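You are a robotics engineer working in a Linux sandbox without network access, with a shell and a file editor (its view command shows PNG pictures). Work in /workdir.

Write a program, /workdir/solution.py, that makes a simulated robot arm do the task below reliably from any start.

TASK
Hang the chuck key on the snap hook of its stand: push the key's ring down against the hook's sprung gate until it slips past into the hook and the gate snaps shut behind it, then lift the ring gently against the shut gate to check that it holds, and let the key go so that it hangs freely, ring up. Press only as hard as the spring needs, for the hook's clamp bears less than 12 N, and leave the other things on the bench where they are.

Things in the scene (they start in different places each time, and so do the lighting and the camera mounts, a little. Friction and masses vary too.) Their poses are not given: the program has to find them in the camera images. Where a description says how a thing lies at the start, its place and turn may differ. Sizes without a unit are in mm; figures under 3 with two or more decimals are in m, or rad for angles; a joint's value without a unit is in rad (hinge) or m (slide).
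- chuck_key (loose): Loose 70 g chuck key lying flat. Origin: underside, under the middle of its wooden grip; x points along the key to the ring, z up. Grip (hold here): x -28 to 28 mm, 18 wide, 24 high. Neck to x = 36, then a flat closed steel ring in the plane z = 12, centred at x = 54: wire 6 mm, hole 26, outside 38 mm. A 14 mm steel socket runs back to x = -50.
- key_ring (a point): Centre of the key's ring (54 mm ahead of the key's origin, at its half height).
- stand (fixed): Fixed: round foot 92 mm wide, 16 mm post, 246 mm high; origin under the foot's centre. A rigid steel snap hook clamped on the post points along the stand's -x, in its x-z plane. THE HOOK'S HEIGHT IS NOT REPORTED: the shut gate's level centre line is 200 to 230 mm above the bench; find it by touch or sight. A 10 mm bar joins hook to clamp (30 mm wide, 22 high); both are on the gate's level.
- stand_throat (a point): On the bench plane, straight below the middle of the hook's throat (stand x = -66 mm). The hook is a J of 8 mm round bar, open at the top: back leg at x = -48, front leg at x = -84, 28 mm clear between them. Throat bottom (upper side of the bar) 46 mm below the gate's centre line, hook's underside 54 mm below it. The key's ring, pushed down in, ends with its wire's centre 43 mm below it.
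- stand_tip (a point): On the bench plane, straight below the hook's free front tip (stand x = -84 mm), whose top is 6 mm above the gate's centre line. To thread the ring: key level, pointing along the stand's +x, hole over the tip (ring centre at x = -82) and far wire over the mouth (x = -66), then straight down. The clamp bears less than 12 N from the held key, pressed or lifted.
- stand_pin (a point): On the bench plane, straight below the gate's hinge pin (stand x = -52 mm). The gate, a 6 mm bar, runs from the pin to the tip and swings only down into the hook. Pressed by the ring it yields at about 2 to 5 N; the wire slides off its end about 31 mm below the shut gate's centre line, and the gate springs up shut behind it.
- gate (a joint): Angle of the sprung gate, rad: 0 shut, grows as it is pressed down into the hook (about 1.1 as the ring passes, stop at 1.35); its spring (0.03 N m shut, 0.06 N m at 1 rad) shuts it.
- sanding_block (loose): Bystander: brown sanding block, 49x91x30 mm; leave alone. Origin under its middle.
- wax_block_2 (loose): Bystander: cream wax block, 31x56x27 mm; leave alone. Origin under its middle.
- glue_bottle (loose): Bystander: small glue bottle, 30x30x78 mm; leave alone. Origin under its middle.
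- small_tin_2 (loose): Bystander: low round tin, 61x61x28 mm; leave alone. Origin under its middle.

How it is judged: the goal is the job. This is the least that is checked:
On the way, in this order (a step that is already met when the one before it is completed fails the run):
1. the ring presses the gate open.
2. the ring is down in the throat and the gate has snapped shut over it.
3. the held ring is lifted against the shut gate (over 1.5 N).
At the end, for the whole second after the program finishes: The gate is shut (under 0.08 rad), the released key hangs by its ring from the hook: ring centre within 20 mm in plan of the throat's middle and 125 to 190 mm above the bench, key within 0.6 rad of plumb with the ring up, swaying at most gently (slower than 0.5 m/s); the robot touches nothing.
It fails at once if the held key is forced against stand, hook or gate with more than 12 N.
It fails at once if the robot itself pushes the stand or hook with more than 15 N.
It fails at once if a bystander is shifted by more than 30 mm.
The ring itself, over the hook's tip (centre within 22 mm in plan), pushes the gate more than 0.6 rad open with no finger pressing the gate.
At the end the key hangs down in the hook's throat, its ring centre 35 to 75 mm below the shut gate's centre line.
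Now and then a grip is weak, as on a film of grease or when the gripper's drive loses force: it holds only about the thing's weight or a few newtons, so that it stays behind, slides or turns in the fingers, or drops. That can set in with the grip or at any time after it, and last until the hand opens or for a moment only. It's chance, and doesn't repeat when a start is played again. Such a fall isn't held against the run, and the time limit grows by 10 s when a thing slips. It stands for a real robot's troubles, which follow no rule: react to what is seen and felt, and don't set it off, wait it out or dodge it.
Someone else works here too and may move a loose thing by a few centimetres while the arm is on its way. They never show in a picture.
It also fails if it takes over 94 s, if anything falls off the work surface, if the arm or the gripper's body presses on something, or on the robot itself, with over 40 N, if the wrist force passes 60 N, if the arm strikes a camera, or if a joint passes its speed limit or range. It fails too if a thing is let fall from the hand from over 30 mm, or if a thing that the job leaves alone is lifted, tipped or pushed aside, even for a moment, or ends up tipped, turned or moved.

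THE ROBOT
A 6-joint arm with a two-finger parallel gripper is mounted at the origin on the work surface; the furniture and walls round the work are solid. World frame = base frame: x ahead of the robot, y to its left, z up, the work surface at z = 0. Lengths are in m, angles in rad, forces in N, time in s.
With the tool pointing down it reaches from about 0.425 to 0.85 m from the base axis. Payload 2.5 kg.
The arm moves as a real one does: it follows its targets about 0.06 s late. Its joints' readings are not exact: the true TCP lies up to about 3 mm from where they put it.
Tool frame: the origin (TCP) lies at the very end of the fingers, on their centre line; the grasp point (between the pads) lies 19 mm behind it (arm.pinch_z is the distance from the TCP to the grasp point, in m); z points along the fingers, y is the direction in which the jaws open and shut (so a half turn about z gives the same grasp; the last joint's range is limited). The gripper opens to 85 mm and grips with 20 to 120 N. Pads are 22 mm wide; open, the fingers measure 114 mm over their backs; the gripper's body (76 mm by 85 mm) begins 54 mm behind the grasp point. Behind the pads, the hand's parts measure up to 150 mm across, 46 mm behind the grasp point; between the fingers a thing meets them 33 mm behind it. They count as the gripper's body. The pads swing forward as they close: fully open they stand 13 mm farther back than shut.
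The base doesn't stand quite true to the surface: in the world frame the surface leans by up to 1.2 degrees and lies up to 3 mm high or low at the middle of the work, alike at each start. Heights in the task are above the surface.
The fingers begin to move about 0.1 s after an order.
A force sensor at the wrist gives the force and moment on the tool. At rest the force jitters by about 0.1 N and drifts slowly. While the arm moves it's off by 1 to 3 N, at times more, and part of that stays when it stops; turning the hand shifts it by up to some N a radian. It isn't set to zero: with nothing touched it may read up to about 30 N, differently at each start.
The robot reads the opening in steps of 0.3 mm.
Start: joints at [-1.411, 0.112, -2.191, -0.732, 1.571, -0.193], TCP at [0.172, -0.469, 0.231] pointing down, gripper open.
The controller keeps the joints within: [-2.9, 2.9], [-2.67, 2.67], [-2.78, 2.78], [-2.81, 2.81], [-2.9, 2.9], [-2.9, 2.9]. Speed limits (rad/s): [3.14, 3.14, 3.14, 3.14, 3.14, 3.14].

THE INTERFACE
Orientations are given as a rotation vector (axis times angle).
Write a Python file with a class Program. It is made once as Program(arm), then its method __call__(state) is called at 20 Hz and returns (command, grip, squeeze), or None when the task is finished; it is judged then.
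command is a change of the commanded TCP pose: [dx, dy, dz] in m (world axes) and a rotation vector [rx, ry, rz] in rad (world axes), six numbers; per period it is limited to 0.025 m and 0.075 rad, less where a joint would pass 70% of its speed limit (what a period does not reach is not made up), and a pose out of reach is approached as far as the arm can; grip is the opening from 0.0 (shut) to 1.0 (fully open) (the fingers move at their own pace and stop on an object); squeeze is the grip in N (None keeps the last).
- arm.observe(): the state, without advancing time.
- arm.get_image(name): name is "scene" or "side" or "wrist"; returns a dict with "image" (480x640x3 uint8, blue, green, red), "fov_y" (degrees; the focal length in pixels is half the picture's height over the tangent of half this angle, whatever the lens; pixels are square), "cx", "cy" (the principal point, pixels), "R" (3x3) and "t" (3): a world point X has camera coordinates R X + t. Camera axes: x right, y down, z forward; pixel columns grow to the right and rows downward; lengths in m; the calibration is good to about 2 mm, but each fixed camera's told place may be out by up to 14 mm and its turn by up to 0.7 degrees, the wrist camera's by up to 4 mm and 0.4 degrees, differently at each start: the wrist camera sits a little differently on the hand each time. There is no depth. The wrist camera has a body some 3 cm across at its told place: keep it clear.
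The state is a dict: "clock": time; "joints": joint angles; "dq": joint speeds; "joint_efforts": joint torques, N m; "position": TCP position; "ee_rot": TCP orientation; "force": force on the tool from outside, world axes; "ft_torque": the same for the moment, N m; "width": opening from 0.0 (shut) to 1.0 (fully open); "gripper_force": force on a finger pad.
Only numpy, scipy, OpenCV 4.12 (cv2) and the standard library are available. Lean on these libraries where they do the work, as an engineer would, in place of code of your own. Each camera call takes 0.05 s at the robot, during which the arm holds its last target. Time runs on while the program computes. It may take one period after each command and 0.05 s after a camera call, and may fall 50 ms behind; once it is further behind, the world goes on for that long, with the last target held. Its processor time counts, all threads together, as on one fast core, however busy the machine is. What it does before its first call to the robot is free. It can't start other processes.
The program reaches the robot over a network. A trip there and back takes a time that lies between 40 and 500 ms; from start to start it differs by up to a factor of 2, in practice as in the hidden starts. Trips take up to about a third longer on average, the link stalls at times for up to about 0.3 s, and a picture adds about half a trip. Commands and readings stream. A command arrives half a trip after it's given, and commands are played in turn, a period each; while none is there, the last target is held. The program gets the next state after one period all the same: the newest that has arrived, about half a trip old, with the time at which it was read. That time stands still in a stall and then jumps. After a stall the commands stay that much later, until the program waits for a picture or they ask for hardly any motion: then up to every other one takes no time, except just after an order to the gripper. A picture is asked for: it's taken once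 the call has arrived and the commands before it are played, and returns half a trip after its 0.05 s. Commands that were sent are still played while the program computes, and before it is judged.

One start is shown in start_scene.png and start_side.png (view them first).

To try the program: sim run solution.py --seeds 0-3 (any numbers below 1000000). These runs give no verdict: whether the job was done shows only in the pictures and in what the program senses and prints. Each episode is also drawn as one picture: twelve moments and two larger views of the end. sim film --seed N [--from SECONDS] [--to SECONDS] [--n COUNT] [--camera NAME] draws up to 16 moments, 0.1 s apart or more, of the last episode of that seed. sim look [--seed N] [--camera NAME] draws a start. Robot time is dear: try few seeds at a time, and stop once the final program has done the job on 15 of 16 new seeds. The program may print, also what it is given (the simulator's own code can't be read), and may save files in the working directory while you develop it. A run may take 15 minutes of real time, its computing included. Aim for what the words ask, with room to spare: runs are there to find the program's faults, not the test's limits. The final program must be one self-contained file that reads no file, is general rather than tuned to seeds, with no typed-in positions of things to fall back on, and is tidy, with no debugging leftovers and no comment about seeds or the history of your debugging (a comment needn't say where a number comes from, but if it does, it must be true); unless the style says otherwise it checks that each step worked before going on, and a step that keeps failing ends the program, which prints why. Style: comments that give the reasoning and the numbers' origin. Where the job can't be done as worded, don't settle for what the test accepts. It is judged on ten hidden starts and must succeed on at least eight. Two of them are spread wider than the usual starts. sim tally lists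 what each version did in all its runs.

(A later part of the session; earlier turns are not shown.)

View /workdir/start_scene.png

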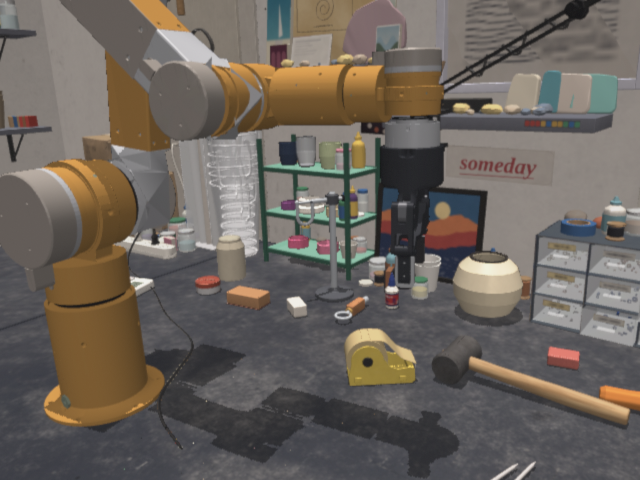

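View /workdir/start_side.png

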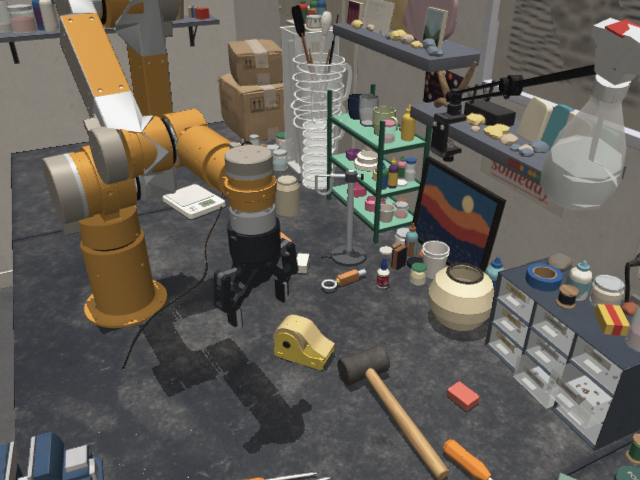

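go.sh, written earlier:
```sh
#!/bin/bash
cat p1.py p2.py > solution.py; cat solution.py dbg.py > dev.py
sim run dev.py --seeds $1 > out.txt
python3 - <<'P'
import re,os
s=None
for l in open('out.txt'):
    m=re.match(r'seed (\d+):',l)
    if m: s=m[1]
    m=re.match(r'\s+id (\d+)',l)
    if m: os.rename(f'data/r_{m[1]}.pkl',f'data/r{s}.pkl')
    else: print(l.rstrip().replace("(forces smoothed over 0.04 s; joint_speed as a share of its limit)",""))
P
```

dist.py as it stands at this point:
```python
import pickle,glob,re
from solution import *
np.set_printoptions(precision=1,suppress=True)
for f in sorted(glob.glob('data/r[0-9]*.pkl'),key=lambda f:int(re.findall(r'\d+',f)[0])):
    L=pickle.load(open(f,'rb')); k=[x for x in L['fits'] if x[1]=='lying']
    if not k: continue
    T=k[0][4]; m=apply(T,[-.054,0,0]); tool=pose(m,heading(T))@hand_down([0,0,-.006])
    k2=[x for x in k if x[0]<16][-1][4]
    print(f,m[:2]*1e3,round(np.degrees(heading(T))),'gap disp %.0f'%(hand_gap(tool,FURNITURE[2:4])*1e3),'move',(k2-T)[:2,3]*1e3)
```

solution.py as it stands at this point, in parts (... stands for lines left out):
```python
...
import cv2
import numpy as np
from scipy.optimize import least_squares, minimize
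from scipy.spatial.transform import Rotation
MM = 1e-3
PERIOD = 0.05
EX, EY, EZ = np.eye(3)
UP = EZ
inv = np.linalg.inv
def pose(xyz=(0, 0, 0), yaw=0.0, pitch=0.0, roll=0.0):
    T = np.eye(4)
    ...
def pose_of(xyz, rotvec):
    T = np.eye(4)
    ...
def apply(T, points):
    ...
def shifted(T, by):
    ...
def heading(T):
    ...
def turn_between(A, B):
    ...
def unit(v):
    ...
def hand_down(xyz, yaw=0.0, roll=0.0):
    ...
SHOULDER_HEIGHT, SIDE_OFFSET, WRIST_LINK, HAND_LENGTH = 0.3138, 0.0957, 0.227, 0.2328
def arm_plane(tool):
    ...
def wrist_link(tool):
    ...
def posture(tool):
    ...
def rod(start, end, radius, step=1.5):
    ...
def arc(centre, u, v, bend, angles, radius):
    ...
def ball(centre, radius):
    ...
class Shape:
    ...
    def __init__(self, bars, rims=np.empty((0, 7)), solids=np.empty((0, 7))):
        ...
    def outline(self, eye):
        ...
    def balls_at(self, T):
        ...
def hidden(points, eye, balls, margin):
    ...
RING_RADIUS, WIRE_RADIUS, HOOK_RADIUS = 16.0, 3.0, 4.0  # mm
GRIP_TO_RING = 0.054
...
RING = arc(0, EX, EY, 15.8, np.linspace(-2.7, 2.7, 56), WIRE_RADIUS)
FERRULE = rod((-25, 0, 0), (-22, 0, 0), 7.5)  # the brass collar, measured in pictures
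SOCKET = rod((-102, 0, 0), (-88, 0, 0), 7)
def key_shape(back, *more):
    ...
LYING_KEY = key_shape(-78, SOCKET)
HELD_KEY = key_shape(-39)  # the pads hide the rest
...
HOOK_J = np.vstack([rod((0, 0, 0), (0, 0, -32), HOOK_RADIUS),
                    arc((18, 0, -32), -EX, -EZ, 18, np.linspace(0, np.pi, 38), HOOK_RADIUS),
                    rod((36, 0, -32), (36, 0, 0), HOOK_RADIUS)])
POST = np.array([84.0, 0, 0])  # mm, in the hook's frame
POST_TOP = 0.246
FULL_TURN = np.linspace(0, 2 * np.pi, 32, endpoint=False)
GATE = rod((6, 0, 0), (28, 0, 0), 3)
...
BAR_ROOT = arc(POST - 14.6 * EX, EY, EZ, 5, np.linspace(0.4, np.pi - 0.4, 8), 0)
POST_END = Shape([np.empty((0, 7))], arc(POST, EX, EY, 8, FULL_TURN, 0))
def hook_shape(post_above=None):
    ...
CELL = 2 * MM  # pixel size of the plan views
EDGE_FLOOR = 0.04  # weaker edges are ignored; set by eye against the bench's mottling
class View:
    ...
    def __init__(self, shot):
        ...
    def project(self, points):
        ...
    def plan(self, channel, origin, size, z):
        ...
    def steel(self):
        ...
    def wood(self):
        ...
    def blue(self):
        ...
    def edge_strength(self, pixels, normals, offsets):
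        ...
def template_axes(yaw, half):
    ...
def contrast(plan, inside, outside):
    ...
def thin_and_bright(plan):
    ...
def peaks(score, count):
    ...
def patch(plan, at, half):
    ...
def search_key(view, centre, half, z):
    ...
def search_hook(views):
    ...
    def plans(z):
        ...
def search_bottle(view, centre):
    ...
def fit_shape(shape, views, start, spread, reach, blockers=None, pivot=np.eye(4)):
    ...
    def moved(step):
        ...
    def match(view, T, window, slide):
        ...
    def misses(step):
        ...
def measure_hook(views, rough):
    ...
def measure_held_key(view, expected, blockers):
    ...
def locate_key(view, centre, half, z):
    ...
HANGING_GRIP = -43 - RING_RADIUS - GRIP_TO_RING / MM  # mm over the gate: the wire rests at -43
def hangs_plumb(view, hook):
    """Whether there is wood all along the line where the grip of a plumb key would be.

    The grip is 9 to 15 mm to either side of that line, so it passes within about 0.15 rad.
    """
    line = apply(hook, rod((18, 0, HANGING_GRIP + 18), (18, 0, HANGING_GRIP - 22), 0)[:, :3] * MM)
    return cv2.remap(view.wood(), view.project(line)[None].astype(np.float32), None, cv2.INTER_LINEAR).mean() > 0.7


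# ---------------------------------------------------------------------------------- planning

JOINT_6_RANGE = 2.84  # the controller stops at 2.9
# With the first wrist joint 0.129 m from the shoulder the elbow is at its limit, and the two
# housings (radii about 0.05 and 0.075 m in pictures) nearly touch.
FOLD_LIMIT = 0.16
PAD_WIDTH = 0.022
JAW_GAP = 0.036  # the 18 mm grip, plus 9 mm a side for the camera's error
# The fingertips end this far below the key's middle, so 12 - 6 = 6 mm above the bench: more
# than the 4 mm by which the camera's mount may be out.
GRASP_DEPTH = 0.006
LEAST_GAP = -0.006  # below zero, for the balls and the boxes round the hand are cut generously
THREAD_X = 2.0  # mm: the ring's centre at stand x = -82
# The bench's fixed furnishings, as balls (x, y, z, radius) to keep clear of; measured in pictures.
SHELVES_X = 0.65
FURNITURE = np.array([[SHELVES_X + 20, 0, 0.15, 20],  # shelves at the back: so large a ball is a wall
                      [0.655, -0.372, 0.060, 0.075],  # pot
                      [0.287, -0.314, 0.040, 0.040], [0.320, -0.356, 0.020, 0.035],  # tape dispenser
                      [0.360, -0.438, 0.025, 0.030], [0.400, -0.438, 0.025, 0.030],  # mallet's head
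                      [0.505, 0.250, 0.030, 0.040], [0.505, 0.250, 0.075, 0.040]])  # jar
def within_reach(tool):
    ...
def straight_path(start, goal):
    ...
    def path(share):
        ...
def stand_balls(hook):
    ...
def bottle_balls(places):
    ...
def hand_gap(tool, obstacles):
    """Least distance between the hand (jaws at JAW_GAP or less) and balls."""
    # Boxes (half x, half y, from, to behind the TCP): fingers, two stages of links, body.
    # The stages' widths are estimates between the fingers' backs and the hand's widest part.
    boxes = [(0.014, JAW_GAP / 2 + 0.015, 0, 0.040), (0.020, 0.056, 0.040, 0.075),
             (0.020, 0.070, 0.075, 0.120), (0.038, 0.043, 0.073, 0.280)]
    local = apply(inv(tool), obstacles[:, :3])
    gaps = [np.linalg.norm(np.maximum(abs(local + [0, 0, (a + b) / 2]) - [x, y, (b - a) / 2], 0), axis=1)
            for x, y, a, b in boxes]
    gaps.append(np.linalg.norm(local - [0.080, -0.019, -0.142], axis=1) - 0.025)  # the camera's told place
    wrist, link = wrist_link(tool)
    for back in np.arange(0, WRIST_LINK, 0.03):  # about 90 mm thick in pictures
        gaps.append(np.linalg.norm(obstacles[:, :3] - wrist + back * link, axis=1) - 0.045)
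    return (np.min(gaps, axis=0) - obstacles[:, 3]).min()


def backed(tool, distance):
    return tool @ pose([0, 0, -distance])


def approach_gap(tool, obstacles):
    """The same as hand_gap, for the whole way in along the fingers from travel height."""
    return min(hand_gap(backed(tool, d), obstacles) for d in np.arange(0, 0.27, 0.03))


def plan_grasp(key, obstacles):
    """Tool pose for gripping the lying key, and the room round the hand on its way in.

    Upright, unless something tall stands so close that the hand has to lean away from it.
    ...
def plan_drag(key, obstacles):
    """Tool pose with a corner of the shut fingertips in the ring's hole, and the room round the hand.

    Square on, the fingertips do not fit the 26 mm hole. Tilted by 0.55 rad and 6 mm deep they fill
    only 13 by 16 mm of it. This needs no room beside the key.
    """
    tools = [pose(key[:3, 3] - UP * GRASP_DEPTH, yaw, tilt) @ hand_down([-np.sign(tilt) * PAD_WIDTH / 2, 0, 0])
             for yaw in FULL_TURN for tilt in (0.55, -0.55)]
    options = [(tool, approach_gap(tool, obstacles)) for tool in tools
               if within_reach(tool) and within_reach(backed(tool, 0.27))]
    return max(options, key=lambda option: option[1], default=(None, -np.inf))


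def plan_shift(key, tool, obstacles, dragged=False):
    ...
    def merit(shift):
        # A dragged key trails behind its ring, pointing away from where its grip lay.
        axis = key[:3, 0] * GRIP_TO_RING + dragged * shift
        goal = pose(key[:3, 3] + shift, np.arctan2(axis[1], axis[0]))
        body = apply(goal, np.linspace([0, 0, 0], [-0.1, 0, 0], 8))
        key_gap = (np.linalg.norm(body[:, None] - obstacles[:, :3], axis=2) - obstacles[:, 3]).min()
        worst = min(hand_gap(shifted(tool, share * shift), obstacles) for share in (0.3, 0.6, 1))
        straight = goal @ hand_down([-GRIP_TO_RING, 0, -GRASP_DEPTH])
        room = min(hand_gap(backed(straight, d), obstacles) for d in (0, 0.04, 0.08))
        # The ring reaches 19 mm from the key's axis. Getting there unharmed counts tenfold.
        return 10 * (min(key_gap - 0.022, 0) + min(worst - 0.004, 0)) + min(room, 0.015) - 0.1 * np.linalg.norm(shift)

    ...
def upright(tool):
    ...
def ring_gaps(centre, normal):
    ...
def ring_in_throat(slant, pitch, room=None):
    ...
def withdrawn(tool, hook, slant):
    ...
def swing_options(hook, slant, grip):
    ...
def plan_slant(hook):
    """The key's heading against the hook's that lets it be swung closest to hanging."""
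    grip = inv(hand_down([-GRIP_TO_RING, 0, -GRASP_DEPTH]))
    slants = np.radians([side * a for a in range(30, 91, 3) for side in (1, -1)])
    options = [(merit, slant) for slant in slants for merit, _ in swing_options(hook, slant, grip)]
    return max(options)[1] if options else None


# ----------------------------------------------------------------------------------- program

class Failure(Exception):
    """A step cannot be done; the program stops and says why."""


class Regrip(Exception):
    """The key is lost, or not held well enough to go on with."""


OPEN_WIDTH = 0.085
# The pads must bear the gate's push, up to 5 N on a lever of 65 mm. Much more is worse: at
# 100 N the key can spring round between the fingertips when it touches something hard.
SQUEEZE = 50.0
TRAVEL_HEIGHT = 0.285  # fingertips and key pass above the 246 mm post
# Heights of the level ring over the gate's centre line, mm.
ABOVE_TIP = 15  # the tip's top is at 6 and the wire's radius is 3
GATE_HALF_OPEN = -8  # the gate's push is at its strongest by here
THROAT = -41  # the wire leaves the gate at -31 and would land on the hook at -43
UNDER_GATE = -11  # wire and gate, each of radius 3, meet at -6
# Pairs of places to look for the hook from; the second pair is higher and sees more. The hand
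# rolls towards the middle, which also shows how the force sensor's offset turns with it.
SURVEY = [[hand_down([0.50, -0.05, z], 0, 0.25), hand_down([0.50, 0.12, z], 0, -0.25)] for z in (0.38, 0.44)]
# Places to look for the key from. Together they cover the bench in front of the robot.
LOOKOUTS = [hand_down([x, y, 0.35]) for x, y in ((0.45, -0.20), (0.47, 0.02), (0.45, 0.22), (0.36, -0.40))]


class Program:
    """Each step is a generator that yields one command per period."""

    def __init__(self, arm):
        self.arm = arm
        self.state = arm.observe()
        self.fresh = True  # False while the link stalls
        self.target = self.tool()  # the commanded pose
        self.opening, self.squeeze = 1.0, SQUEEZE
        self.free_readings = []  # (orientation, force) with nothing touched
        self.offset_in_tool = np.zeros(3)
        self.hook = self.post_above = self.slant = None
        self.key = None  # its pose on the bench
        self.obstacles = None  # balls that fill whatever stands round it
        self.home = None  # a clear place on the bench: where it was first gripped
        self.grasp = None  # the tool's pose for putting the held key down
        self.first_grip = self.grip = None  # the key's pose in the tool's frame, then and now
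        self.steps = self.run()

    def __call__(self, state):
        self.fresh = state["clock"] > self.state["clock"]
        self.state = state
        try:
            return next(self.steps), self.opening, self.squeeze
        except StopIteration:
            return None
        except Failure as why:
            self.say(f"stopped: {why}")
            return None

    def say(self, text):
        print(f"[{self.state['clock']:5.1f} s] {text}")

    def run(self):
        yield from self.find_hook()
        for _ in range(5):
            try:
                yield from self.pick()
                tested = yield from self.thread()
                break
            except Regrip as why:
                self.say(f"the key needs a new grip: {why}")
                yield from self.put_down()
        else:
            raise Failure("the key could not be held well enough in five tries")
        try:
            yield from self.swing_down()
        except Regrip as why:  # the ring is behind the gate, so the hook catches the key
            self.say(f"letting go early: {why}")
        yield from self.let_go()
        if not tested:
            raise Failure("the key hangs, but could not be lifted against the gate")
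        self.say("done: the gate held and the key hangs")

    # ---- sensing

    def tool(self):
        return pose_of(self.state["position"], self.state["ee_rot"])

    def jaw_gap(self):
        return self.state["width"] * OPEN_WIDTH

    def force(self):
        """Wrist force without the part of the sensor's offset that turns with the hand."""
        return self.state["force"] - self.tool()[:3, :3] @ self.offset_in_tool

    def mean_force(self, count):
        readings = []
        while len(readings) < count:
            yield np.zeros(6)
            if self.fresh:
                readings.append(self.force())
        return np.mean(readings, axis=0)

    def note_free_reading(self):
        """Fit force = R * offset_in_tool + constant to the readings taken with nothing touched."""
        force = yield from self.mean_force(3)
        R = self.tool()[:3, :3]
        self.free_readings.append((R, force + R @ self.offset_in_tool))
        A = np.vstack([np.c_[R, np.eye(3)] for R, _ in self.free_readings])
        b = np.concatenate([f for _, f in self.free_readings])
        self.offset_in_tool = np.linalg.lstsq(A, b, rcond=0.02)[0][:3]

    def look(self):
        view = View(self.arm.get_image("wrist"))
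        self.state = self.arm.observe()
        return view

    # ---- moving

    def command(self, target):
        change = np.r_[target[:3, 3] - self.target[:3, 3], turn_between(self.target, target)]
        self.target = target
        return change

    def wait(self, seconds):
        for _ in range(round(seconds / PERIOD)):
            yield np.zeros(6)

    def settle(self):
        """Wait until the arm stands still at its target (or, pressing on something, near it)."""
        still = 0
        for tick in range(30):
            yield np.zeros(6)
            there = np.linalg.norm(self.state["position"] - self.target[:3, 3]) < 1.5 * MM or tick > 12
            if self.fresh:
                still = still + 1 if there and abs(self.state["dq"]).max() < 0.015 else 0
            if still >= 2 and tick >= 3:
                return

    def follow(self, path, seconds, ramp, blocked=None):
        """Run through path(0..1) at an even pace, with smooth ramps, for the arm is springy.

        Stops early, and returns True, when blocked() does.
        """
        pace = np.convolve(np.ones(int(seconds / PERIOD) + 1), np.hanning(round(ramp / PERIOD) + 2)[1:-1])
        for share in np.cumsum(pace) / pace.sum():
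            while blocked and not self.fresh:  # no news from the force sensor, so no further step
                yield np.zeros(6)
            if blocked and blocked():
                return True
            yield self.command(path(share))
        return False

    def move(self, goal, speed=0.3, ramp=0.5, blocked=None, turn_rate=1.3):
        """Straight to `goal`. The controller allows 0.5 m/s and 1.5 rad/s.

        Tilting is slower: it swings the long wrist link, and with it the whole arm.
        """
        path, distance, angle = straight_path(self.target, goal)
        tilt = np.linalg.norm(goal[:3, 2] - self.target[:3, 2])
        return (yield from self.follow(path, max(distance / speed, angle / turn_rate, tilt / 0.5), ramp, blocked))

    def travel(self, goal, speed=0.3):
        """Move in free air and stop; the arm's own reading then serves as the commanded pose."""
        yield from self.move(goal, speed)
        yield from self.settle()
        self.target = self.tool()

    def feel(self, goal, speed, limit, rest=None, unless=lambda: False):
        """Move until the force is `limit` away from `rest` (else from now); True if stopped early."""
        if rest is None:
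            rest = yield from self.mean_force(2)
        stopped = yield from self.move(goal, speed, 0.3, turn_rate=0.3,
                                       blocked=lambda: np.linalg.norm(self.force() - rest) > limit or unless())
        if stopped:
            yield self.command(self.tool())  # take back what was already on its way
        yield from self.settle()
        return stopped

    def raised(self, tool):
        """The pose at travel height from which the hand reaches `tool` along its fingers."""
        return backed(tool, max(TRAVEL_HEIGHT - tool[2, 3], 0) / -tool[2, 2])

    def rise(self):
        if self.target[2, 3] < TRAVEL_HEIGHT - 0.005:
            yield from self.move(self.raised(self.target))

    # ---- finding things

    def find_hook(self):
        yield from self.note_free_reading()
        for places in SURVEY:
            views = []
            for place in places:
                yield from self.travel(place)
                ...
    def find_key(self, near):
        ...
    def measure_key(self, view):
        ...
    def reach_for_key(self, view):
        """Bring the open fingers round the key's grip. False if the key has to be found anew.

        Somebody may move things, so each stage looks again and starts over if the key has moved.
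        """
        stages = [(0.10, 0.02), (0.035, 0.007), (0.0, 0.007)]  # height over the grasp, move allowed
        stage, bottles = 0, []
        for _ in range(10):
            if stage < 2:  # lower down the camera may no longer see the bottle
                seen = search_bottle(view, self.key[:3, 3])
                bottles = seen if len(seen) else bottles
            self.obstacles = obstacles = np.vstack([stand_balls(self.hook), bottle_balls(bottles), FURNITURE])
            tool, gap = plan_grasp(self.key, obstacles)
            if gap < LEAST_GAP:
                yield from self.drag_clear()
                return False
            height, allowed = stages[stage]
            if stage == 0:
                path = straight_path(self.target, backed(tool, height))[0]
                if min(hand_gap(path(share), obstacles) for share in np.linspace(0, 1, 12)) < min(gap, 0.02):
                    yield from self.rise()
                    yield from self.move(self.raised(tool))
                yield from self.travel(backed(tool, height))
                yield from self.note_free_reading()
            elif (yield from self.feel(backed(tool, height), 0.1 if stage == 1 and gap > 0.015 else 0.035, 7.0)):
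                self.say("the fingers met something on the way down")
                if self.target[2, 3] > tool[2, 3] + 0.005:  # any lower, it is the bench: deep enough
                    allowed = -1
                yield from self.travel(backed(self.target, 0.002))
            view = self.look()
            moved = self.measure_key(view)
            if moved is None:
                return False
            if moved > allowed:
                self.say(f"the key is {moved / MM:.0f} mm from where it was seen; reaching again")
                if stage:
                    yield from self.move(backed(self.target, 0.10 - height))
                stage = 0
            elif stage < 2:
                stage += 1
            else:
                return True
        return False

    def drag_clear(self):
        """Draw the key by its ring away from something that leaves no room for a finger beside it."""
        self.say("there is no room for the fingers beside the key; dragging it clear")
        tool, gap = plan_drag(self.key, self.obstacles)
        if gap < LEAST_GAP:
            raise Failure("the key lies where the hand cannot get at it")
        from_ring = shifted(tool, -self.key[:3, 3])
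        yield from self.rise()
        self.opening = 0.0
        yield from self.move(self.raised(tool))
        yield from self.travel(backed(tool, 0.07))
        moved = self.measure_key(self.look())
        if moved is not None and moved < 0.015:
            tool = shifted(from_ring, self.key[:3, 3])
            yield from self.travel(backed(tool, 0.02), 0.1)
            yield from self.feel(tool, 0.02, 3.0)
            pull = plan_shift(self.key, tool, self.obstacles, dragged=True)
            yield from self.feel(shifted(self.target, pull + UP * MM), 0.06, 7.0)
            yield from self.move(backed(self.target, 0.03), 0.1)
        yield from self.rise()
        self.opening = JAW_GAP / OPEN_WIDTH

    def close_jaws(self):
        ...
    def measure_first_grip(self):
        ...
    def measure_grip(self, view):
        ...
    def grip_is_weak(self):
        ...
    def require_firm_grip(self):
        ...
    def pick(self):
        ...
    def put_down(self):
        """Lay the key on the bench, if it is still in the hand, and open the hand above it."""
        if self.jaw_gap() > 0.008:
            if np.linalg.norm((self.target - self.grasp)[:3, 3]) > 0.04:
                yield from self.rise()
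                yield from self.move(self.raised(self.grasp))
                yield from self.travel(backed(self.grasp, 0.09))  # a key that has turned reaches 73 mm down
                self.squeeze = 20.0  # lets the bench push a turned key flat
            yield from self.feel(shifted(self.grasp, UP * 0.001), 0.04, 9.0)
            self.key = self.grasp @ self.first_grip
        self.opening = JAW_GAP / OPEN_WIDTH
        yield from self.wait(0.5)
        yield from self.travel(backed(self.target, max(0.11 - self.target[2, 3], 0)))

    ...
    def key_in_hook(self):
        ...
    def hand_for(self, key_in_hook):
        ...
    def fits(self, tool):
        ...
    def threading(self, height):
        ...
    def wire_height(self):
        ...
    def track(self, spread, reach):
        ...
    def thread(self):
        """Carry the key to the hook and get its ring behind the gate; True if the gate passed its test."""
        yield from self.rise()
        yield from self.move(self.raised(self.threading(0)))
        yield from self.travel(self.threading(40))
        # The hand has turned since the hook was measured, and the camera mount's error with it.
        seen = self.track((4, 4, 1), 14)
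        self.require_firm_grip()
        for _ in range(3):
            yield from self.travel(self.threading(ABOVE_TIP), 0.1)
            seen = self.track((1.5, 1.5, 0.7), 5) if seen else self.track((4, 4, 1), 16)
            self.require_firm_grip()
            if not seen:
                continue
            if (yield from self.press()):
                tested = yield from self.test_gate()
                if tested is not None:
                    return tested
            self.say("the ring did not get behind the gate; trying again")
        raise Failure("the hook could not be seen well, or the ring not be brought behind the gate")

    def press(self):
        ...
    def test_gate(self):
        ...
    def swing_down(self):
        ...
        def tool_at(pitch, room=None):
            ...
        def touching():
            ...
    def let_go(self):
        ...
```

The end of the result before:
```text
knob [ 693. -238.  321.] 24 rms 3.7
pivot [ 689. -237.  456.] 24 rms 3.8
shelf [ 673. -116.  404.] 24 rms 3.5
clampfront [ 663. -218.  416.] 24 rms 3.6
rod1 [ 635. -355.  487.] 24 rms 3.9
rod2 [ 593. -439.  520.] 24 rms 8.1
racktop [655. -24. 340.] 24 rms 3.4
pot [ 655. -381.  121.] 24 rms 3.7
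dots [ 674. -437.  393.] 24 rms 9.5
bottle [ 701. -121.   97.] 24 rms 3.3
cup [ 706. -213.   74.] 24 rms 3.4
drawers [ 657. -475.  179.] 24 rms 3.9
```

```bash
cd /workdir && python3 - <<'E'
s=open('p2.py').read()
def rep(a,b):
    global s
    assert s.count(a)==1,(s.count(a),a)
    s=s.replace(a,b)
rep("TRAVEL_HEIGHT = 0.285  # fingertips and key pass above the 246 mm post\n","")
rep("THREAD_X = 2.0","""TRAVEL_HEIGHT = 0.285  # fingertips and key pass above the 246 mm post
HOVER = 0.10  # the last stretch to the key runs along the fingers, from above the 78 mm bottle
THREAD_X = 2.0""")
rep("[0.505, 0.250, 0.075, 0.040]])  # jar","""[0.505, 0.250, 0.075, 0.040],  # jar
                      *np.linspace([0.689, -0.237, 0.456, 0.025], [0.545, -0.540, 0.570, 0.025], 15)])  # overhead boom""")
rep("(0.038, 0.043, 0.073, 0.280)","(0.038, 0.043, 0.073, 0.300)")
rep('''def approach_gap(tool, obstacles):
    """The same as hand_gap, for the whole way in along the fingers from travel height."""
    return min(hand_gap(backed(tool, d), obstacles) for d in np.arange(0, 0.27, 0.03))
''','''def raised(tool):
    return shifted(tool, UP * max(TRAVEL_HEIGHT - tool[2, 3], 0))


def approach_gap(tool, obstacles):
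    """Least room round the hand on its way in: down from travel height, then along the fingers."""
    hover = backed(tool, HOVER)
    way = [*np.linspace(raised(hover), hover, 5, endpoint=False), *np.linspace(hover, tool, 4)]
    return min(hand_gap(T, obstacles) for T in way)
''')
rep("within_reach(backed(tool, 0.27))]","within_reach(raised(backed(tool, HOVER)))]")
rep('''        worst = min(hand_gap(shifted(tool, share * shift), obstacles) for share in (0.3, 0.6, 1))
        straight = goal @ hand_down([-GRIP_TO_RING, 0, -GRASP_DEPTH])
        room = min(hand_gap(backed(straight, d), obstacles) for d in (0, 0.04, 0.08))
''','''        worst = min(approach_gap(shifted(tool, shift), obstacles),
                    *(hand_gap(shifted(tool, share * shift), obstacles) for share in (0.3, 0.6)))
        room = approach_gap(goal @ hand_down([-GRIP_TO_RING, 0, -GRASP_DEPTH]), obstacles)
''')
a=s.index("    def raised(self"); b=s.index("    # ---- finding things")
s=s[:a]+'''    def rise(self):
        if self.target[2, 3] < HOVER - 0.02 and not upright(self.target):
            yield from self.move(backed(self.target, HOVER - self.target[2, 3]), 0.15)
        if self.target[2, 3] < TRAVEL_HEIGHT - 0.005:
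            yield from self.move(raised(self.target))

'''+s[b:]
rep("stages = [(0.10, 0.02)","stages = [(HOVER, 0.02)")
rep('''                    yield from self.move(self.raised(tool))
                yield from self.travel(backed(tool, height))''','''                    yield from self.move(raised(backed(tool, height)))
                yield from self.travel(backed(tool, height))''')
rep("backed(self.target, 0.10 - height)","backed(self.target, HOVER - height)")
rep('''        yield from self.move(self.raised(tool))
        yield from self.travel(backed(tool, 0.07))
''','''        yield from self.move(raised(backed(tool, HOVER)))
        yield from self.travel(backed(tool, HOVER))
''')
rep("            yield from self.move(backed(self.target, 0.03), 0.1)\n","")
rep('''                yield from self.move(self.raised(self.grasp))
                yield from self.travel(backed(self.grasp, 0.09))  # a key that has turned reaches 73 mm down''','''                yield from self.move(raised(backed(self.grasp, HOVER)))
                yield from self.travel(backed(self.grasp, HOVER))  # a key that has turned reaches 73 mm down''')
rep("self.raised(self.threading(0))","raised(self.threading(0))")
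rep("backed(self.target, max(0.11 - self.target[2, 3], 0))","backed(self.target, max(HOVER + 0.01 - self.target[2, 3], 0))")
open('p2.py','w').write(s)
E
cat p1.py p2.py > solution.py; grep -n "self.raised" solution.py; cat > t_off2.py <<'E'
import pickle,glob,re,time
from solution import *
np.set_printoptions(precision=1,suppress=True)
BOOM=FURNITURE[-15:]
for f in sorted(glob.glob('data/r[0-9]*.pkl'),key=lambda f:int(re.findall(r'\d+',f)[0])):
    L=pickle.load(open(f,'rb')); k=[x for x in L['fits'] if x[1]=='lying' and x[0]<16]
    x=max([y for y in k if y[2]==k[-1][2]],key=lambda y:y[5]); key=x[4]
    bt=search_bottle(View(L['views'][4]),key[:3,3])
    ob=np.vstack([stand_balls(x[-1]),bottle_balls(bt),FURNITURE])
    t=time.process_time(); tool,g=plan_grasp(key,ob); t=time.process_time()-t
    act=min(hand_gap(pose_of(r[0]['position'],r[0]['ee_rot']),BOOM) for r in L['st'][::3])
    s=f'{f[5:-4]} gap {g*1e3:.0f} z {tool[:3,2]*10} t {t:.2f} boom in run {act*1e3:.0f}'
    if g<LEAST_GAP:
        t=time.process_time(); tool,g=plan_drag(key,ob); p=plan_shift(key,tool,ob,True); s+=f' DRAG {g*1e3:.0f} {tool[:3,2]*10} {p*1e3} out {approach_gap(shifted(tool,p),ob)*1e3:.0f} t {time.process_time()-t:.2f}'
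    elif not upright(tool):
        t=time.process_time(); p=plan_shift(key,tool,ob); g2=plan_grasp(shifted(key,p),ob); s+=f' SHIFT {p*1e3} then {g2[1]*1e3:.0f} {upright(g2[0])} t {time.process_time()-t:.2f}'
    print(s)
E
OMP_NUM_THREADS=1 python3 t_off2.py
```

```text
r0 gap 3 z [ -0.   0. -10.] t 0.13 boom in run 91
r1 gap 65 z [ -0.   0. -10.] t 0.00 boom in run 92
r2 gap 4 z [ 2.6  2.3 -9.4] t 0.13 boom in run 67 SHIFT [-26.9 -26.9   0. ] then 16 True t 0.21
r3 gap 36 z [ -0.  -0. -10.] t 0.00 boom in run 92
r4 gap 46 z [  0.  -0. -10.] t 0.00 boom in run 93
r5 gap 36 z [ -0.  -0. -10.] t 0.00 boom in run 110
r6 gap 80 z [ -0.   0. -10.] t 0.00 boom in run 97
r7 gap 16 z [ -0.  -0. -10.] t 0.00 boom in run 36
r8 gap 78 z [  0.   0. -10.] t 0.00 boom in run 120
r9 gap 42 z [  0.   0. -10.] t 0.00 boom in run 66
r10 gap 51 z [  0.  -0. -10.] t 0.01 boom in run 118
r11 gap 98 z [ -0.   0. -10.] t 0.00 boom in run 98
r12 gap 28 z [  0.   0. -10.] t 0.00 boom in run 120
r13 gap 13 z [ -0.   0. -10.] t 0.00 boom in run 110
r14 gap 92 z [ -0.   0. -10.] t 0.00 boom in run 109
r15 gap 64 z [ -0.   0. -10.] t 0.00 boom in run 116
r16 gap 23 z [ -0.   0. -10.] t 0.00 boom in run 45
r17 gap 41 z [  0.  -0. -10.] t 0.00 boom in run 112
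r18 gap 43 z [ -0.  -0. -10.] t 0.00 boom in run 119
r19 gap 15 z [ 1.8 -0.7 -9.8] t 0.09 boom in run 120 SHIFT [-17.7  17.7   0. ] then 19 True t 0.15
r20 gap 8 z [  0.  -0. -10.] t 0.00 boom in run 120
r21 gap 9 z [ 3.4  0.1 -9.4] t 0.09 boom in run 107 SHIFT [-17.7 -17.7   0. ] then 16 True t 0.27
r22 gap 34 z [  0.  -0. -10.] t 0.00 boom in run 120
r23 gap 19 z [  0.  -0. -10.] t 0.00 boom in run 57
r25 gap 10 z [ -0.   0. -10.] t 0.00 boom in run 45
r26 gap 48 z [  0.   0. -10.] t 0.00 boom in run 102
r27 gap 42 z [  0.   0. -10.] t 0.01 boom in run 91
r38 gap 21 z [  0.   0. -10.] t 0.00 boom in run 18
r41 gap -3 z [ 5.4 -0.6 -8.4] t 0.09 boom in run 60 SHIFT [-38.   0.   0.] then 12 False t 0.30
r53 gap 6 z [ -0.  -0. -10.] t 0.01 boom in run 67
r59 gap 67 z [  0.  -0. -10.] t 0.00 boom in run 120
r106 gap 5 z [ 4.3  2.1 -8.8] t 0.10 boom in run 38 SHIFT [-35.1  14.5   0. ] then 13 True t 0.29
r108 gap -15 z [-2.7 -2.1 -9.4] t 0.12 boom in run 116 DRAG -2 [-5.1 -1.  -8.5] [59.5 -8.   0. ] out -25 t 0.18
```

```bash
cd /workdir && python3 - <<'E'
s=open('p2.py').read()
def rep(a,b):
    global s
    assert s.count(a)==1,(s.count(a),a)
    s=s.replace(a,b)
rep('''    return shifted(tool, UP * max(TRAVEL_HEIGHT - tool[2, 3], 0))
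''','''    """The pose at travel height over `tool`; upright, for a leaning hand would meet the boom."""
    righted = pose_of([0, 0, 0], unit(np.cross(tool[:3, 2], -UP)) * np.arccos(min(-tool[2, 2], 1))) @ tool
    righted[:3, 3] = *tool[:2, 3], max(tool[2, 3], TRAVEL_HEIGHT)
    return righted
''')
rep('''    way = [*np.linspace(raised(hover), hover, 5, endpoint=False), *np.linspace(hover, tool, 4)]
''','''    descent = straight_path(raised(hover), hover)[0]
    way = [*map(descent, np.arange(0, 1, 0.2)), *np.linspace(hover, tool, 4)]
''')
open('p2.py','w').write(s)
E
cat p1.py p2.py > solution.py; OMP_NUM_THREADS=1 python3 t_off2.py | grep -E "SHIFT|DRAG|^r0 "
```

```text
r0 gap 3 z [ -0.   0. -10.] t 0.16 boom in run 91
r2 gap 4 z [ 2.6  2.3 -9.4] t 0.21 boom in run 67 SHIFT [-26.9 -26.9   0. ] then 16 True t 0.31
r19 gap 15 z [ 1.8 -0.7 -9.8] t 0.21 boom in run 120 SHIFT [-17.7  17.7   0. ] then 19 True t 0.40
r21 gap 9 z [ 3.4  0.1 -9.4] t 0.21 boom in run 107 SHIFT [-17.7 -17.7   0. ] then 16 True t 0.41
r41 gap -3 z [ 5.4 -0.6 -8.4] t 0.19 boom in run 60 SHIFT [-38.   0.   0.] then 12 False t 0.50
r106 gap 5 z [ 4.3  2.1 -8.8] t 0.16 boom in run 38 SHIFT [-35.1  14.5   0. ] then 13 True t 0.36
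r108 gap -15 z [-2.7 -2.1 -9.4] t 0.16 boom in run 116 DRAG -2 [-5.1 -1.  -8.5] [ 51.9 -30.2   0. ] out -6 t 0.27
```

```bash
cd /workdir && cat > t_off3.py <<'E'
import pickle
from solution import *
np.set_printoptions(precision=1,suppress=True)
L=pickle.load(open('data/r108.pkl','rb')); key=[f for f in L['fits'] if f[1]=='lying'][-1]; hook=key[-1]; key=key[4]
ob=np.vstack([stand_balls(hook),bottle_balls([[.56,-.19]]),FURNITURE])
for yaw in FULL_TURN:
  for tilt in (.55,-.55):
    tool=pose(key[:3, 3] - UP * GRASP_DEPTH, yaw, tilt) @ hand_down([-np.sign(tilt) * PAD_WIDTH / 2, 0, 0])
    g=approach_gap(tool,ob)
    if g>-.008 and within_reach(tool):
        p=plan_shift(key,tool,ob,True); t2=shifted(tool,p)
        print(round(yaw,2),tilt,tool[:3,2]*10,round(g*1e3,1),'hover',round(hand_gap(backed(tool,HOVER),ob)*1e3),p*1e3,'out',round(approach_gap(t2,ob)*1e3),'boom',round(approach_gap(t2,FURNITURE[-15:])*1e3),'wall',round(approach_gap(t2,FURNITURE[:1])*1e3))
E
python3 t_off3.py
```

```text
0.0 0.55 [-5.2 -0.  -8.5] -3.1 hover 48 [ 51.9 -30.2   0. ] out -3 boom 21 wall -3
0.2 0.55 [-5.1 -1.  -8.5] -1.6 hover 45 [ 51.9 -30.2   0. ] out -6 boom 21 wall -6
0.39 0.55 [-4.8 -2.  -8.5] -2.1 hover 49 [ 51.9 -30.2   0. ] out -2 boom 29 wall -2
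0.59 0.55 [-4.3 -2.9 -8.5] -4.7 hover 63 [59.5 -8.   0. ] out 3 boom 44 wall 3
2.95 -0.55 [-5.1  1.  -8.5] -6.7 hover 45 [ 51.9 -30.2   0. ] out -6 boom 24 wall -6
3.14 -0.55 [-5.2  0.  -8.5] -3.1 hover 48 [ 51.9 -30.2   0. ] out -3 boom 21 wall -3
3.34 -0.55 [-5.1 -1.  -8.5] -1.6 hover 45 [ 51.9 -30.2   0. ] out -6 boom 21 wall -6
3.53 -0.55 [-4.8 -2.  -8.5] -2.1 hover 49 [ 51.9 -30.2   0. ] out -2 boom 29 wall -2
3.73 -0.55 [-4.3 -2.9 -8.5] -4.7 hover 63 [59.5 -8.   0. ] out 3 boom 44 wall 3
6.09 0.55 [-5.1  1.  -8.5] -6.7 hover 45 [ 51.9 -30.2   0. ] out -6 boom 24 wall -6
```

```bash
cd /workdir && ./go.sh 108,41
```

```text
seed 108: ran (77.41 s, 2.06 s of it while the program computed)
  peaks : {'wrist_N': 7.46, 'joint_speed': 0.43}; upsets: ['chuck_key was moved 27 mm at 10.6 s']
  printed:
    [  8.2 s] hook's tip at [ 0.434 -0.003  0.21 ], heading -0.12; threading at a slant of -1.05
    [ 11.7 s] the key is 26 mm from where it was seen; reaching again
    [ 11.7 s] there is no room for the fingers beside the key; dragging it clear
    [ 36.3 s] the key needs a new grip: it lies too awkwardly for a good grip and is being moved
    [ 60.7 s] lifted the ring with 4.7 N
    [ 70.4 s] letting go 0.66 rad from plumb, the grip 20 mm above where it will hang
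    [ 76.0 s] done: the gate held and the key hangs
seed 41: ran (68.28 s, 2.47 s of it while the program computed)
  peaks : {'wrist_N': 6.57, 'joint_speed': 0.62}; upsets: ['chuck_key was moved 15 mm at 10.9 s']
  printed:
    [  8.2 s] hook's tip at [0.526 0.077 0.215], heading 0.09; threading at a slant of 0.79
    [ 18.6 s] the key needs a new grip: it lies too awkwardly for a good grip and is being moved
    [ 29.9 s] the key needs a new grip: it lies too awkwardly for a good grip and is being moved
    [ 52.3 s] lifted the ring with 4.7 N
    [ 61.9 s] letting go 0.60 rad from plumb, the grip 15 mm above where it will hang
    [ 66.9 s] done: the gate held and the key hangs
seed 41 drawn, picture: /workdir/pics/film_85_41.png
seed 108 drawn, picture: /workdir/pics/film_85_108.png
2 run
```

View /workdir/pics/film_85_108.png

```bash
cd /workdir && python3 an.py 108 11 40 8 | cut -c1-150; python3 an.py 108 fits 4 | grep lying
```

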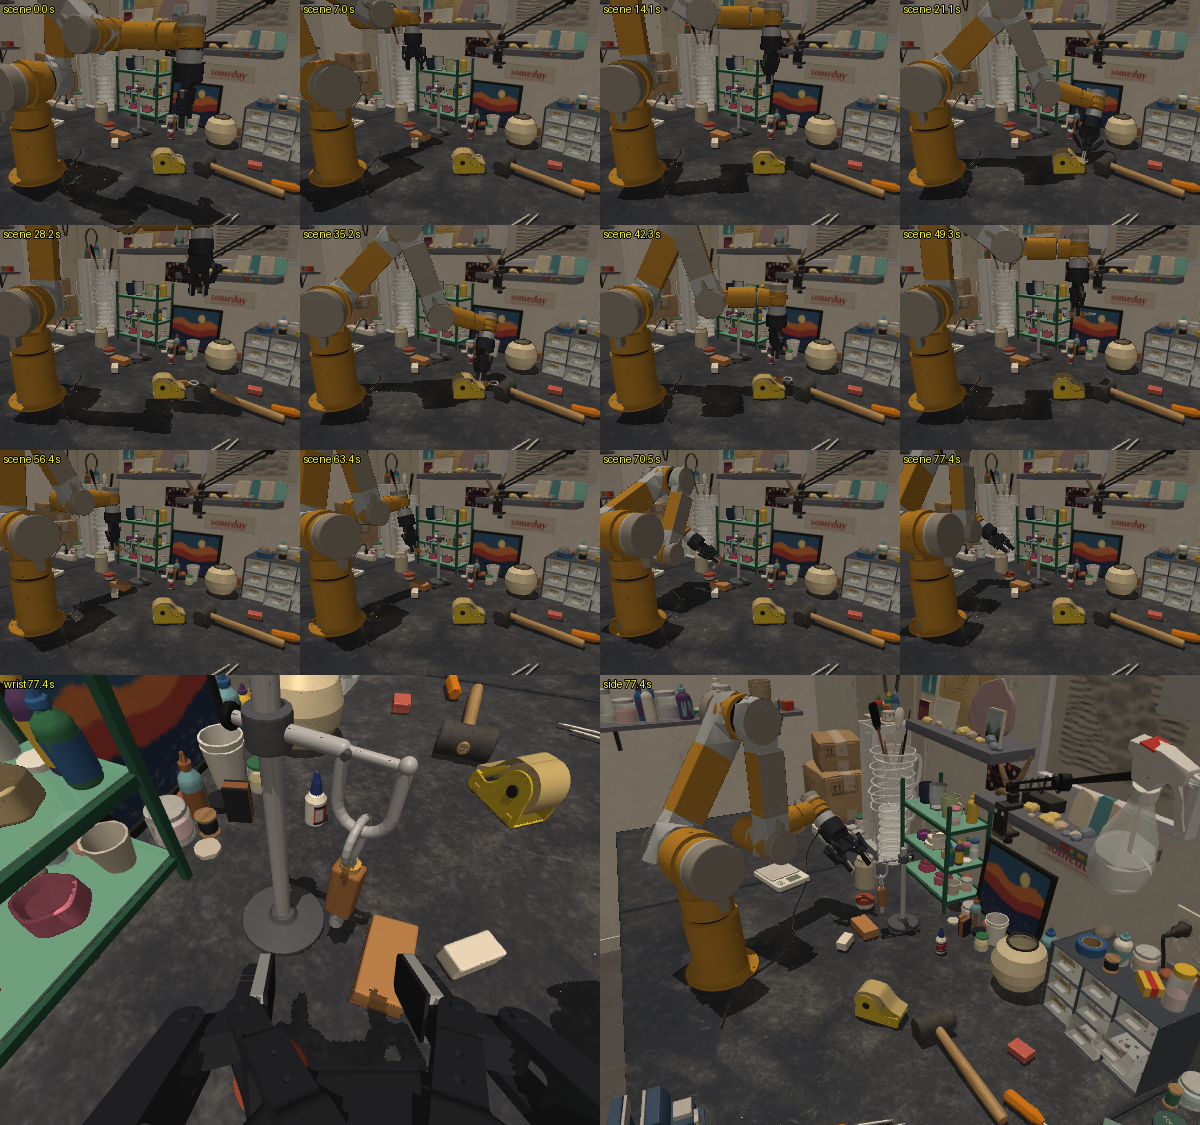

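```text
11.03 [ 394.7 -245.4  121.1] F [0. 0. 0.] e [ -4.8  -4.5 -21.2] w36.0 g0 pick/reach_for_key/travel/move/follow
11.43 [ 389.1 -250.6   97.2] F [ 1.8 -1.5  2.3] e [0. 0. 0.] w36.0 g0 pick/reach_for_key/note_free_reading/mean_force
12.18 [ 389.3 -250.1   99.5] F [ 2.3 -1.6  1.7] e [-0.3 -0.5 14.1] w36.0 g0 pick/reach_for_key/drag_clear/rise/move/follow
12.57 [ 389.4 -250.4  157.7] F [ 2.  -1.3  3.9] e [-0.3 -0.2 28.7] w36.0 g0 pick/reach_for_key/drag_clear/rise/move/follow
12.97 [ 388.  -249.5  231.9] F [ 1.8 -2.2  1.9] e [ 1.  -1.1 28.8] w36.0 g0 pick/reach_for_key/drag_clear/rise/move/follow
13.38 [ 388.3 -250.2  285.4] F [ 1.8 -1.9  3.1] e [ 0.8 -0.5 -0.4] w36.0 g0 pick/reach_for_key/drag_clear/move/follow
13.78 [ 389.8 -254.1  285.1] F [ 1.4 -1.8  2. ] e [ 2.7 -8.4 -0.1] w1.5 g0 pick/reach_for_key/drag_clear/move/follow
14.18 [ 395.5 -274.   284.3] F [ 2.3 -1.7  1.9] e [ 3.3 -9.5  0.7] w0.0 g0 pick/reach_for_key/drag_clear/move/follow
14.57 [ 401.8 -295.   284.2] F [ 2.5 -3.3  2.8] e [ 3.2 -9.5  0.8] w0.0 g0 pick/reach_for_key/drag_clear/move/follow
14.97 [ 408.3 -316.   284.6] F [ 3.2 -1.7  1.5] e [ 2.9 -9.4  0.4] w0.0 g0 pick/reach_for_key/drag_clear/move/follow
15.37 [ 413.3 -333.3  284.3] F [ 1.8 -2.4  2.6] e [ 0.6 -1.4  0.7] w0.0 g0 pick/reach_for_key/drag_clear/move/follow
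15.78 [ 413.2 -335.   277.3] F [ 2.2 -2.3  3.1] e [  0.7   0.4 -22.8] w0.0 g0 pick/reach_for_key/drag_clear/travel/move/follow
16.18 [ 413.4 -334.1  211.7] F [ 0.3 -2.6  3.7] e [  0.5  -0.6 -26.7] w0.0 g0 pick/reach_for_key/drag_clear/travel/move/follow
16.57 [ 414.6 -335.3  148. ] F [ 1.9 -1.9  2.6] e [ -0.7   0.6 -31.8] w0.0 g0 pick/reach_for_key/drag_clear/travel/move/follow
16.98 [ 413.3 -333.7   92.9] F [ 1.1 -1.8  1.8] e [ 0.6 -1.   0.8] w0.0 g0 pick/reach_for_key/drag_clear/travel/settle
17.60 [ 414.  -334.8   94.3] F [ 1.9 -2.2  2.4] e [-0.6 -0.1 -1.6] w0.0 g0 pick/reach_for_key/drag_clear/travel/move/follow
17.99 [ 406.6 -336.6   81.1] F [ 1.9 -1.3  3.6] e [ -8.3  -3.  -15.3] w0.0 g0 pick/reach_for_key/drag_clear/travel/move/follow
18.39 [ 387.  -342.7   46.3] F [ 2.  -2.7  3. ] e [ -7.5  -2.7 -13.9] w0.0 g0 pick/reach_for_key/drag_clear/travel/move/follow
18.80 [ 375.1 -346.4   25.2] F [ 1.6 -1.8  2.6] e [ 0.1 -0.2 -0.4] w0.0 g0 pick/reach_for_key/drag_clear/travel/settle
19.19 [ 375.2 -346.5   25.3] F [ 1.9 -1.9  2.4] e [-0.7 -0.3 -1.2] w0.0 g0 pick/reach_for_key/drag_clear/feel/move/follow
19.60 [ 371.8 -347.1   19.8] F [ 1.9 -2.1  3. ] e [-1.2 -0.4 -2.4] w0.0 g0 pick/reach_for_key/drag_clear/feel/move/follow
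20.00 [ 368.  -347.9   13.2] F [ 2.  -2.7  2.3] e [-1.3 -0.4 -2.4] w0.0 g0 pick/reach_for_key/drag_clear/feel/move/follow
20.39 [ 364.7 -348.8    7.8] F [ 1.9 -2.6  3.5] e [0.3 0.1 0. ] w-0.0 g1 pick/reach_for_key/drag_clear/feel/settle
20.79 [ 364.7 -348.7    7.7] F [ 1.9 -2.3  3.7] e [ 4.1 -2.2  0.2] w-0.0 g0 pick/reach_for_key/drag_clear/feel/move/follow
21.19 [ 379.6 -357.7    7.7] F [ 1.2 -1.3  2.6] e [ 8.7 -4.8  0.5] w-0.0 g0 pick/reach_for_key/drag_clear/feel/move/follow
21.59 [ 399.5 -368.9    8.1] F [ 1.8 -1.8  2.5] e [ 8.6 -5.   0.5] w-0.0 g0 pick/reach_for_key/drag_clear/feel/move/follow
22.00 [ 416.4 -378.9    8.5] F [ 1.6 -2.1  3.3] e [ 0.3 -0.1  0.3] w-0.0 g0 pick/reach_for_key/drag_clear/feel/settle
22.40 [ 416.2 -378.1    8.3] F [ 1.8 -2.3  2.4] e [ 6.8  0.3 11. ] w-0.0 g0 pick/reach_for_key/drag_clear/rise/move/follow
22.80 [ 439.  -374.    45.9] F [ 0.2 -1.5  2.9] e [11.8  1.8 19.6] w0.0 g0 pick/reach_for_key/drag_clear/rise/move/follow
23.20 [ 461.7 -369.6   83.8] F [ 2.2 -2.1  2.8] e [ 1.7 -0.1  2.8] w0.0 g0 pick/reach_for_key/drag_clear/rise/move/follow
23.60 [ 463.  -368.    92.1] F [ 0.6 -3.   0.8] e [ 0.4 -1.7 26.2] w0.0 g0 pick/reach_for_key/drag_clear/rise/move/follow
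23.99 [ 463.4 -369.4  158. ] F [ 0.6 -1.4  2.6] e [ 0.  -0.3 32.3] w0.0 g0 pick/reach_for_key/drag_clear/rise/move/follow
24.40 [ 463.1 -369.3  232. ] F [ 0.5 -3.9  2.5] e [ 0.4 -0.5 29.7] w0.0 g0 pick/reach_for_key/drag_clear/rise/move/follow
24.80 [ 463.3 -370.1  286. ] F [ 1.7 -2.1  2.9] e [ 0.2  0.3 -0.9] w0.0 g0 pick/find_key/travel/move/follow
25.20 [ 460.1 -370.   285.2] F [ 1.4 -2.4  1.7] e [-6.7 -2.7  6.1] w32.0 g0 pick/find_key/travel/move/follow
25.59 [ 443.5 -375.1  296.3] F [ 1.5 -1.2  1.4] e [-8.1 -2.8  6.3] w36.0 g0 pick/find_key/travel/move/follow
26.00 [ 425.2 -380.5  308. ] F [ 1.3 -1.9  1.7] e [-7.8 -2.8  6. ] w36.0 g0 pick/find_key/travel/move/follow
26.40 [ 407.2 -385.7  319.4] F [ 2.2 -1.8  3. ] e [-7.8 -2.8  5.8] w36.0 g0 pick/find_key/travel/move/follow
26.80 [ 389.1 -391.   330.9] F [ 2.4 -2.7  2.4] e [-7.8 -2.8  5.7] w36.0 g0 pick/find_key/travel/move/follow
27.19 [ 371.3 -395.9  341.5] F [ 1.4 -2.2  2.4] e [-7.3 -3.   6. ] w36.0 g0 pick/find_key/travel/move/follow
27.60 [ 359.4 -399.1  348.5] F [ 1.1 -1.1  2.5] e [ 0.6 -0.9  1.5] w36.0 g0 pick/find_key/travel/settle
28.29 [ 359.9 -400.1  349.5] F [ 1.  -3.   3.4] e [  5.    6.7 -19.3] w36.0 g0 pick/reach_for_key/travel/move/follow
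28.69 [ 378.5 -378.5  282.8] F [-0.3 -0.6  1.8] e [  9.7  11.8 -36.4] w36.0 g0 pick/reach_for_key/travel/move/follow
29.08 [ 401.9 -350.8  196.5] F [ 0.9 -0.5  2.3] e [ 10.5  11.7 -36.6] w36.0 g0 pick/reach_for_key/travel/move/follow
29.49 [ 425.6 -324.4  112.6] F [ 1.6 -2.7  2.1] e [  3.1   3.9 -11.4] w36.0 g0 pick/reach_for_key/travel/move/follow
29.89 [ 429.2 -320.8  100.4] F [ 1.8 -1.4  2.1] e [-0.1  0.6 -0.1] w36.0 g0 pick/reach_for_key/travel/settle
30.60 [ 429.4 -320.8  101.2] F [ 1.7 -1.7  2.6] e [-0.8 -0.4 -1.5] w36.0 g0 pick/reach_for_key/feel/move/follow
31.01 [ 424.3 -321.7   93.6] F [ 1.9 -0.7  2. ] e [-2.9 -1.7 -5.1] w36.0 g0 pick/reach_for_key/feel/move/follow
31.41 [ 416.7 -324.4   81.8] F [ 1.9 -1.8  2.1] e [-2.9 -1.3 -4.8] w36.0 g0 pick/reach_for_key/feel/move/follow
31.81 [ 409.3 -326.7   70.2] F [ 1.7 -1.4  2. ] e [-2.9 -1.2 -4.8] w36.0 g0 pick/reach_for_key/feel/move/follow
32.21 [ 401.8 -329.    58.6] F [ 1.8 -2.   2. ] e [-2.9 -1.2 -4.8] w36.0 g0 pick/reach_for_key/feel/move/follow
32.60 [ 394.5 -331.1   47.4] F [ 1.3 -2.1  2.2] e [-0.7 -0.7 -1.6] w36.0 g0 pick/reach_for_key/feel/move/follow
33.36 [ 393.6 -331.4   45.9] F [ 1.6 -2.   2.3] e [-0.1 -0.5 -0.5] w36.0 g0 pick/reach_for_key/feel/move/follow
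33.77 [ 389.8 -332.7   40. ] F [ 1.2 -1.8  2.9] e [-2.7 -1.5 -4.7] w36.0 g0 pick/reach_for_key/feel/move/follow
34.17 [ 382.8 -335.3   28.8] F [ 2.  -2.   2.8] e [-2.7 -1.3 -4.6] w36.0 g0 pick/reach_for_key/feel/move/follow
34.57 [ 375.7 -337.8   17.6] F [ 1.1 -1.6  1.9] e [-1.4 -0.9 -2.5] w36.0 g0 pick/reach_for_key/feel/move/follow
35.27 [  28.4 -371.1 -200.7  -36.1   -0.7] F [ 1.5 -1.7  2.7] e [ 0.1 -0.4 -0.1] w36.0 g0 pick/close_jaws
35.80 [  28.4 -371.2 -200.6  -36.1   -0.7] F [ 1.7 -1.9  2.8] e [ 0.2 -0.2  0. ] w18.8 g44 pick/move/follow
36.19 [  28.4 -371.2 -196.5  -36.1   -0.8] F [ 2.  -1.8  1.4] e [ 0.1 -0.3  1.7] w18.8 g43 pick/move/follow
36.58 [  28.3 -371.1 -194.5  -36.1   -0.7] F [ 1.6 -1.7  1.3] e [ 2.   4.1 -0.9] w18.8 g43 put_down/feel/move/follow
37.00 [  30.1 -364.3 -195.6  -36.1   -0.7] F [ 1.4 -2.2  1.5] e [ 3.7  8.  -1.3] w18.8 g43 put_down/feel/move/follow
37.40 [  34.6 -349.1 -197.6  -36.1   -0.7] F [ 1.6 -1.7  1.6] e [ 3.3  7.5 -1.3] w18.8 g43 put_down/feel/move/follow
37.80 [  38.6 -335.2 -199.5  -36.    -0.7] F [ 2.1 -1.5  1.9] e [ 0.4  0.3 -0.3] w18.8 g43 put_down/feel/settle
38.20 [  38.9 -334.5 -199.4  -36.1   -0.8] F [ 1.8 -1.5  2.6] e [-0.  -0.4 -0.3] w28.4 g0 put_down/wait
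38.60 [  38.8 -334.4 -199.5  -36.1   -0.7] F [ 2.1 -1.9  2. ] e [4.  0.9 6.2] w36.0 g0 put_down/travel/move/follow
38.99 [  61.6 -322.4 -158.2  -36.1   -0.6] F [ 1.3 -0.2  2.2] e [20.1  5.4 30.7] w36.0 g0 put_down/travel/move/follow
39.40 [  83.2 -312.  -120.8  -36.1   -0.6] F [ 1.1 -1.8  2.1] e [ 1.1 -0.8  0. ] w36.0 g0 put_down/travel/settle
  9.6 v4 lying q=1.00 [ 385.9 -320.8    5.3  -52.7   -0.     0. ] d [-2.1 -1.8 -6.7] 
 11.7 v5 lying q=0.66 [ 372.2 -342.8    9.3  -63.2    0.2   -0.2] d [2.2 2.  4. ] 
 11.7 v5 lying q=0.65 [ 372.2 -342.8    9.3  -67.6    0.2   -0.3] d [2.2 2.  4. ] 
 11.7 v5 lying q=0.92 [ 371.8 -343.     8.7  -53.     0.3   -0.4] d [1.9 1.8 3.5] 
 17.4 v6 lying q=0.96 [ 374.2 -346.9    8.   -52.9   -0.4   -0.5] d [ 0.3  0.2 -0.7] 
 27.9 v7 lying q=1.00 [ 419.7 -373.3    9.4  -43.3   -0.1   -0.1] d [-0.3 -0.9 -2.6] 
 30.2 v8 lying q=0.64 [ 418.9 -373.5    9.9  -53.7    0.8   -0.7] d [ 1.2 -0.2  0.5] 
 30.2 v8 lying q=0.62 [ 419.  -373.5   10.1  -57.4    0.7   -0.6] d [ 1.3 -0.2  0.7] 
 30.2 v8 lying q=0.64 [ 418.9 -373.5    9.9  -53.4    0.7   -0.7] d [ 1.2 -0.2  0.5] 
 30.2 v8 lying q=0.63 [ 419.1 -373.5   10.2  -59.4    0.7   -0.6] d [ 1.4 -0.2  0.8] 
 30.2 v8 lying q=0.89 [ 417.9 -373.9    8.6  -43.5    0.6   -1.1] d [ 0.2 -0.6 -0.8] 
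 33.0 v9 lying q=0.67 [ 417.3 -374.2    8.   -52.3    0.    -0.4] d [-0.6 -0.3 -0.6] 
 33.0 v9 lying q=0.67 [ 417.3 -374.2    8.   -52.7    0.1   -0.4] d [-0.6 -0.3 -0.6] 
 33.0 v9 lying q=0.67 [ 417.2 -374.2    7.9  -46.7    0.1   -0.4] d [-0.7 -0.3 -0.7] 
 33.0 v9 lying q=0.65 [ 417.3 -374.2    8.   -56.9    0.1   -0.4] d [-0.6 -0.3 -0.6] 
 33.0 v9 lying q=0.97 [ 417.1 -374.3    7.7  -42.8    0.    -0.6] d [-0.8 -0.4 -0.8] 
 35.0 v10 lying q=0.66 [ 417.5 -374.3    8.7  -52.3   -0.3   -0.8] d [ 2.4 -0.1  0.9] 
 35.0 v10 lying q=0.64 [ 417.5 -374.3    8.6  -56.2   -0.3   -0.8] d [ 2.4 -0.1  0.8] 
 35.0 v10 lying q=0.65 [ 417.5 -374.3    8.6  -50.7   -0.2   -0.8] d [ 2.4 -0.1  0.9] 
 35.0 v10 lying q=0.65 [ 417.4 -374.3    8.6  -59.7   -0.4   -0.8] d [ 2.4 -0.1  0.8] 
 35.0 v10 lying q=0.66 [ 417.5 -374.3    8.6  -47.9   -0.2   -0.8] d [ 2.4 -0.1  0.9] 
 35.0 v10 lying q=0.65 [ 417.5 -374.3    8.6  -63.6   -0.5   -0.8] d [ 2.4 -0.1  0.9] 
 35.0 v10 lying q=0.94 [ 417.3 -374.4    8.5  -42.7   -0.2   -1. ] d [ 2.3 -0.1  0.7] 
 39.6 v11 lying q=0.66 [ 433.1 -338.9    9.8  -52.3    0.7   -0.7] d [1.1 0.7 1.5] 
 39.6 v11 lying q=0.66 [ 433.1 -338.9    9.8  -52.4    0.8   -0.6] d [1.1 0.7 1.5] 
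 39.6 v11 lying q=0.90 [ 432.1 -339.2    8.5  -41.8    0.7   -1.1] d [0.1 0.4 0.2] 
 41.9 v12 lying q=0.95 [ 434.  -338.4    8.5  -41.5   -0.5   -0.2] d [-0.1 -1.2  0. ] 
 44.7 v13 lying q=0.92 [ 433.8 -338.8    9.1  -41.4   -0.6   -0.5] d [-0.2 -0.4  0.5] 
 46.4 v14 lying q=0.91 [ 433.7 -339.     9.2  -41.4   -0.6   -0.4] d [-0.1 -0.2  0.1]
```

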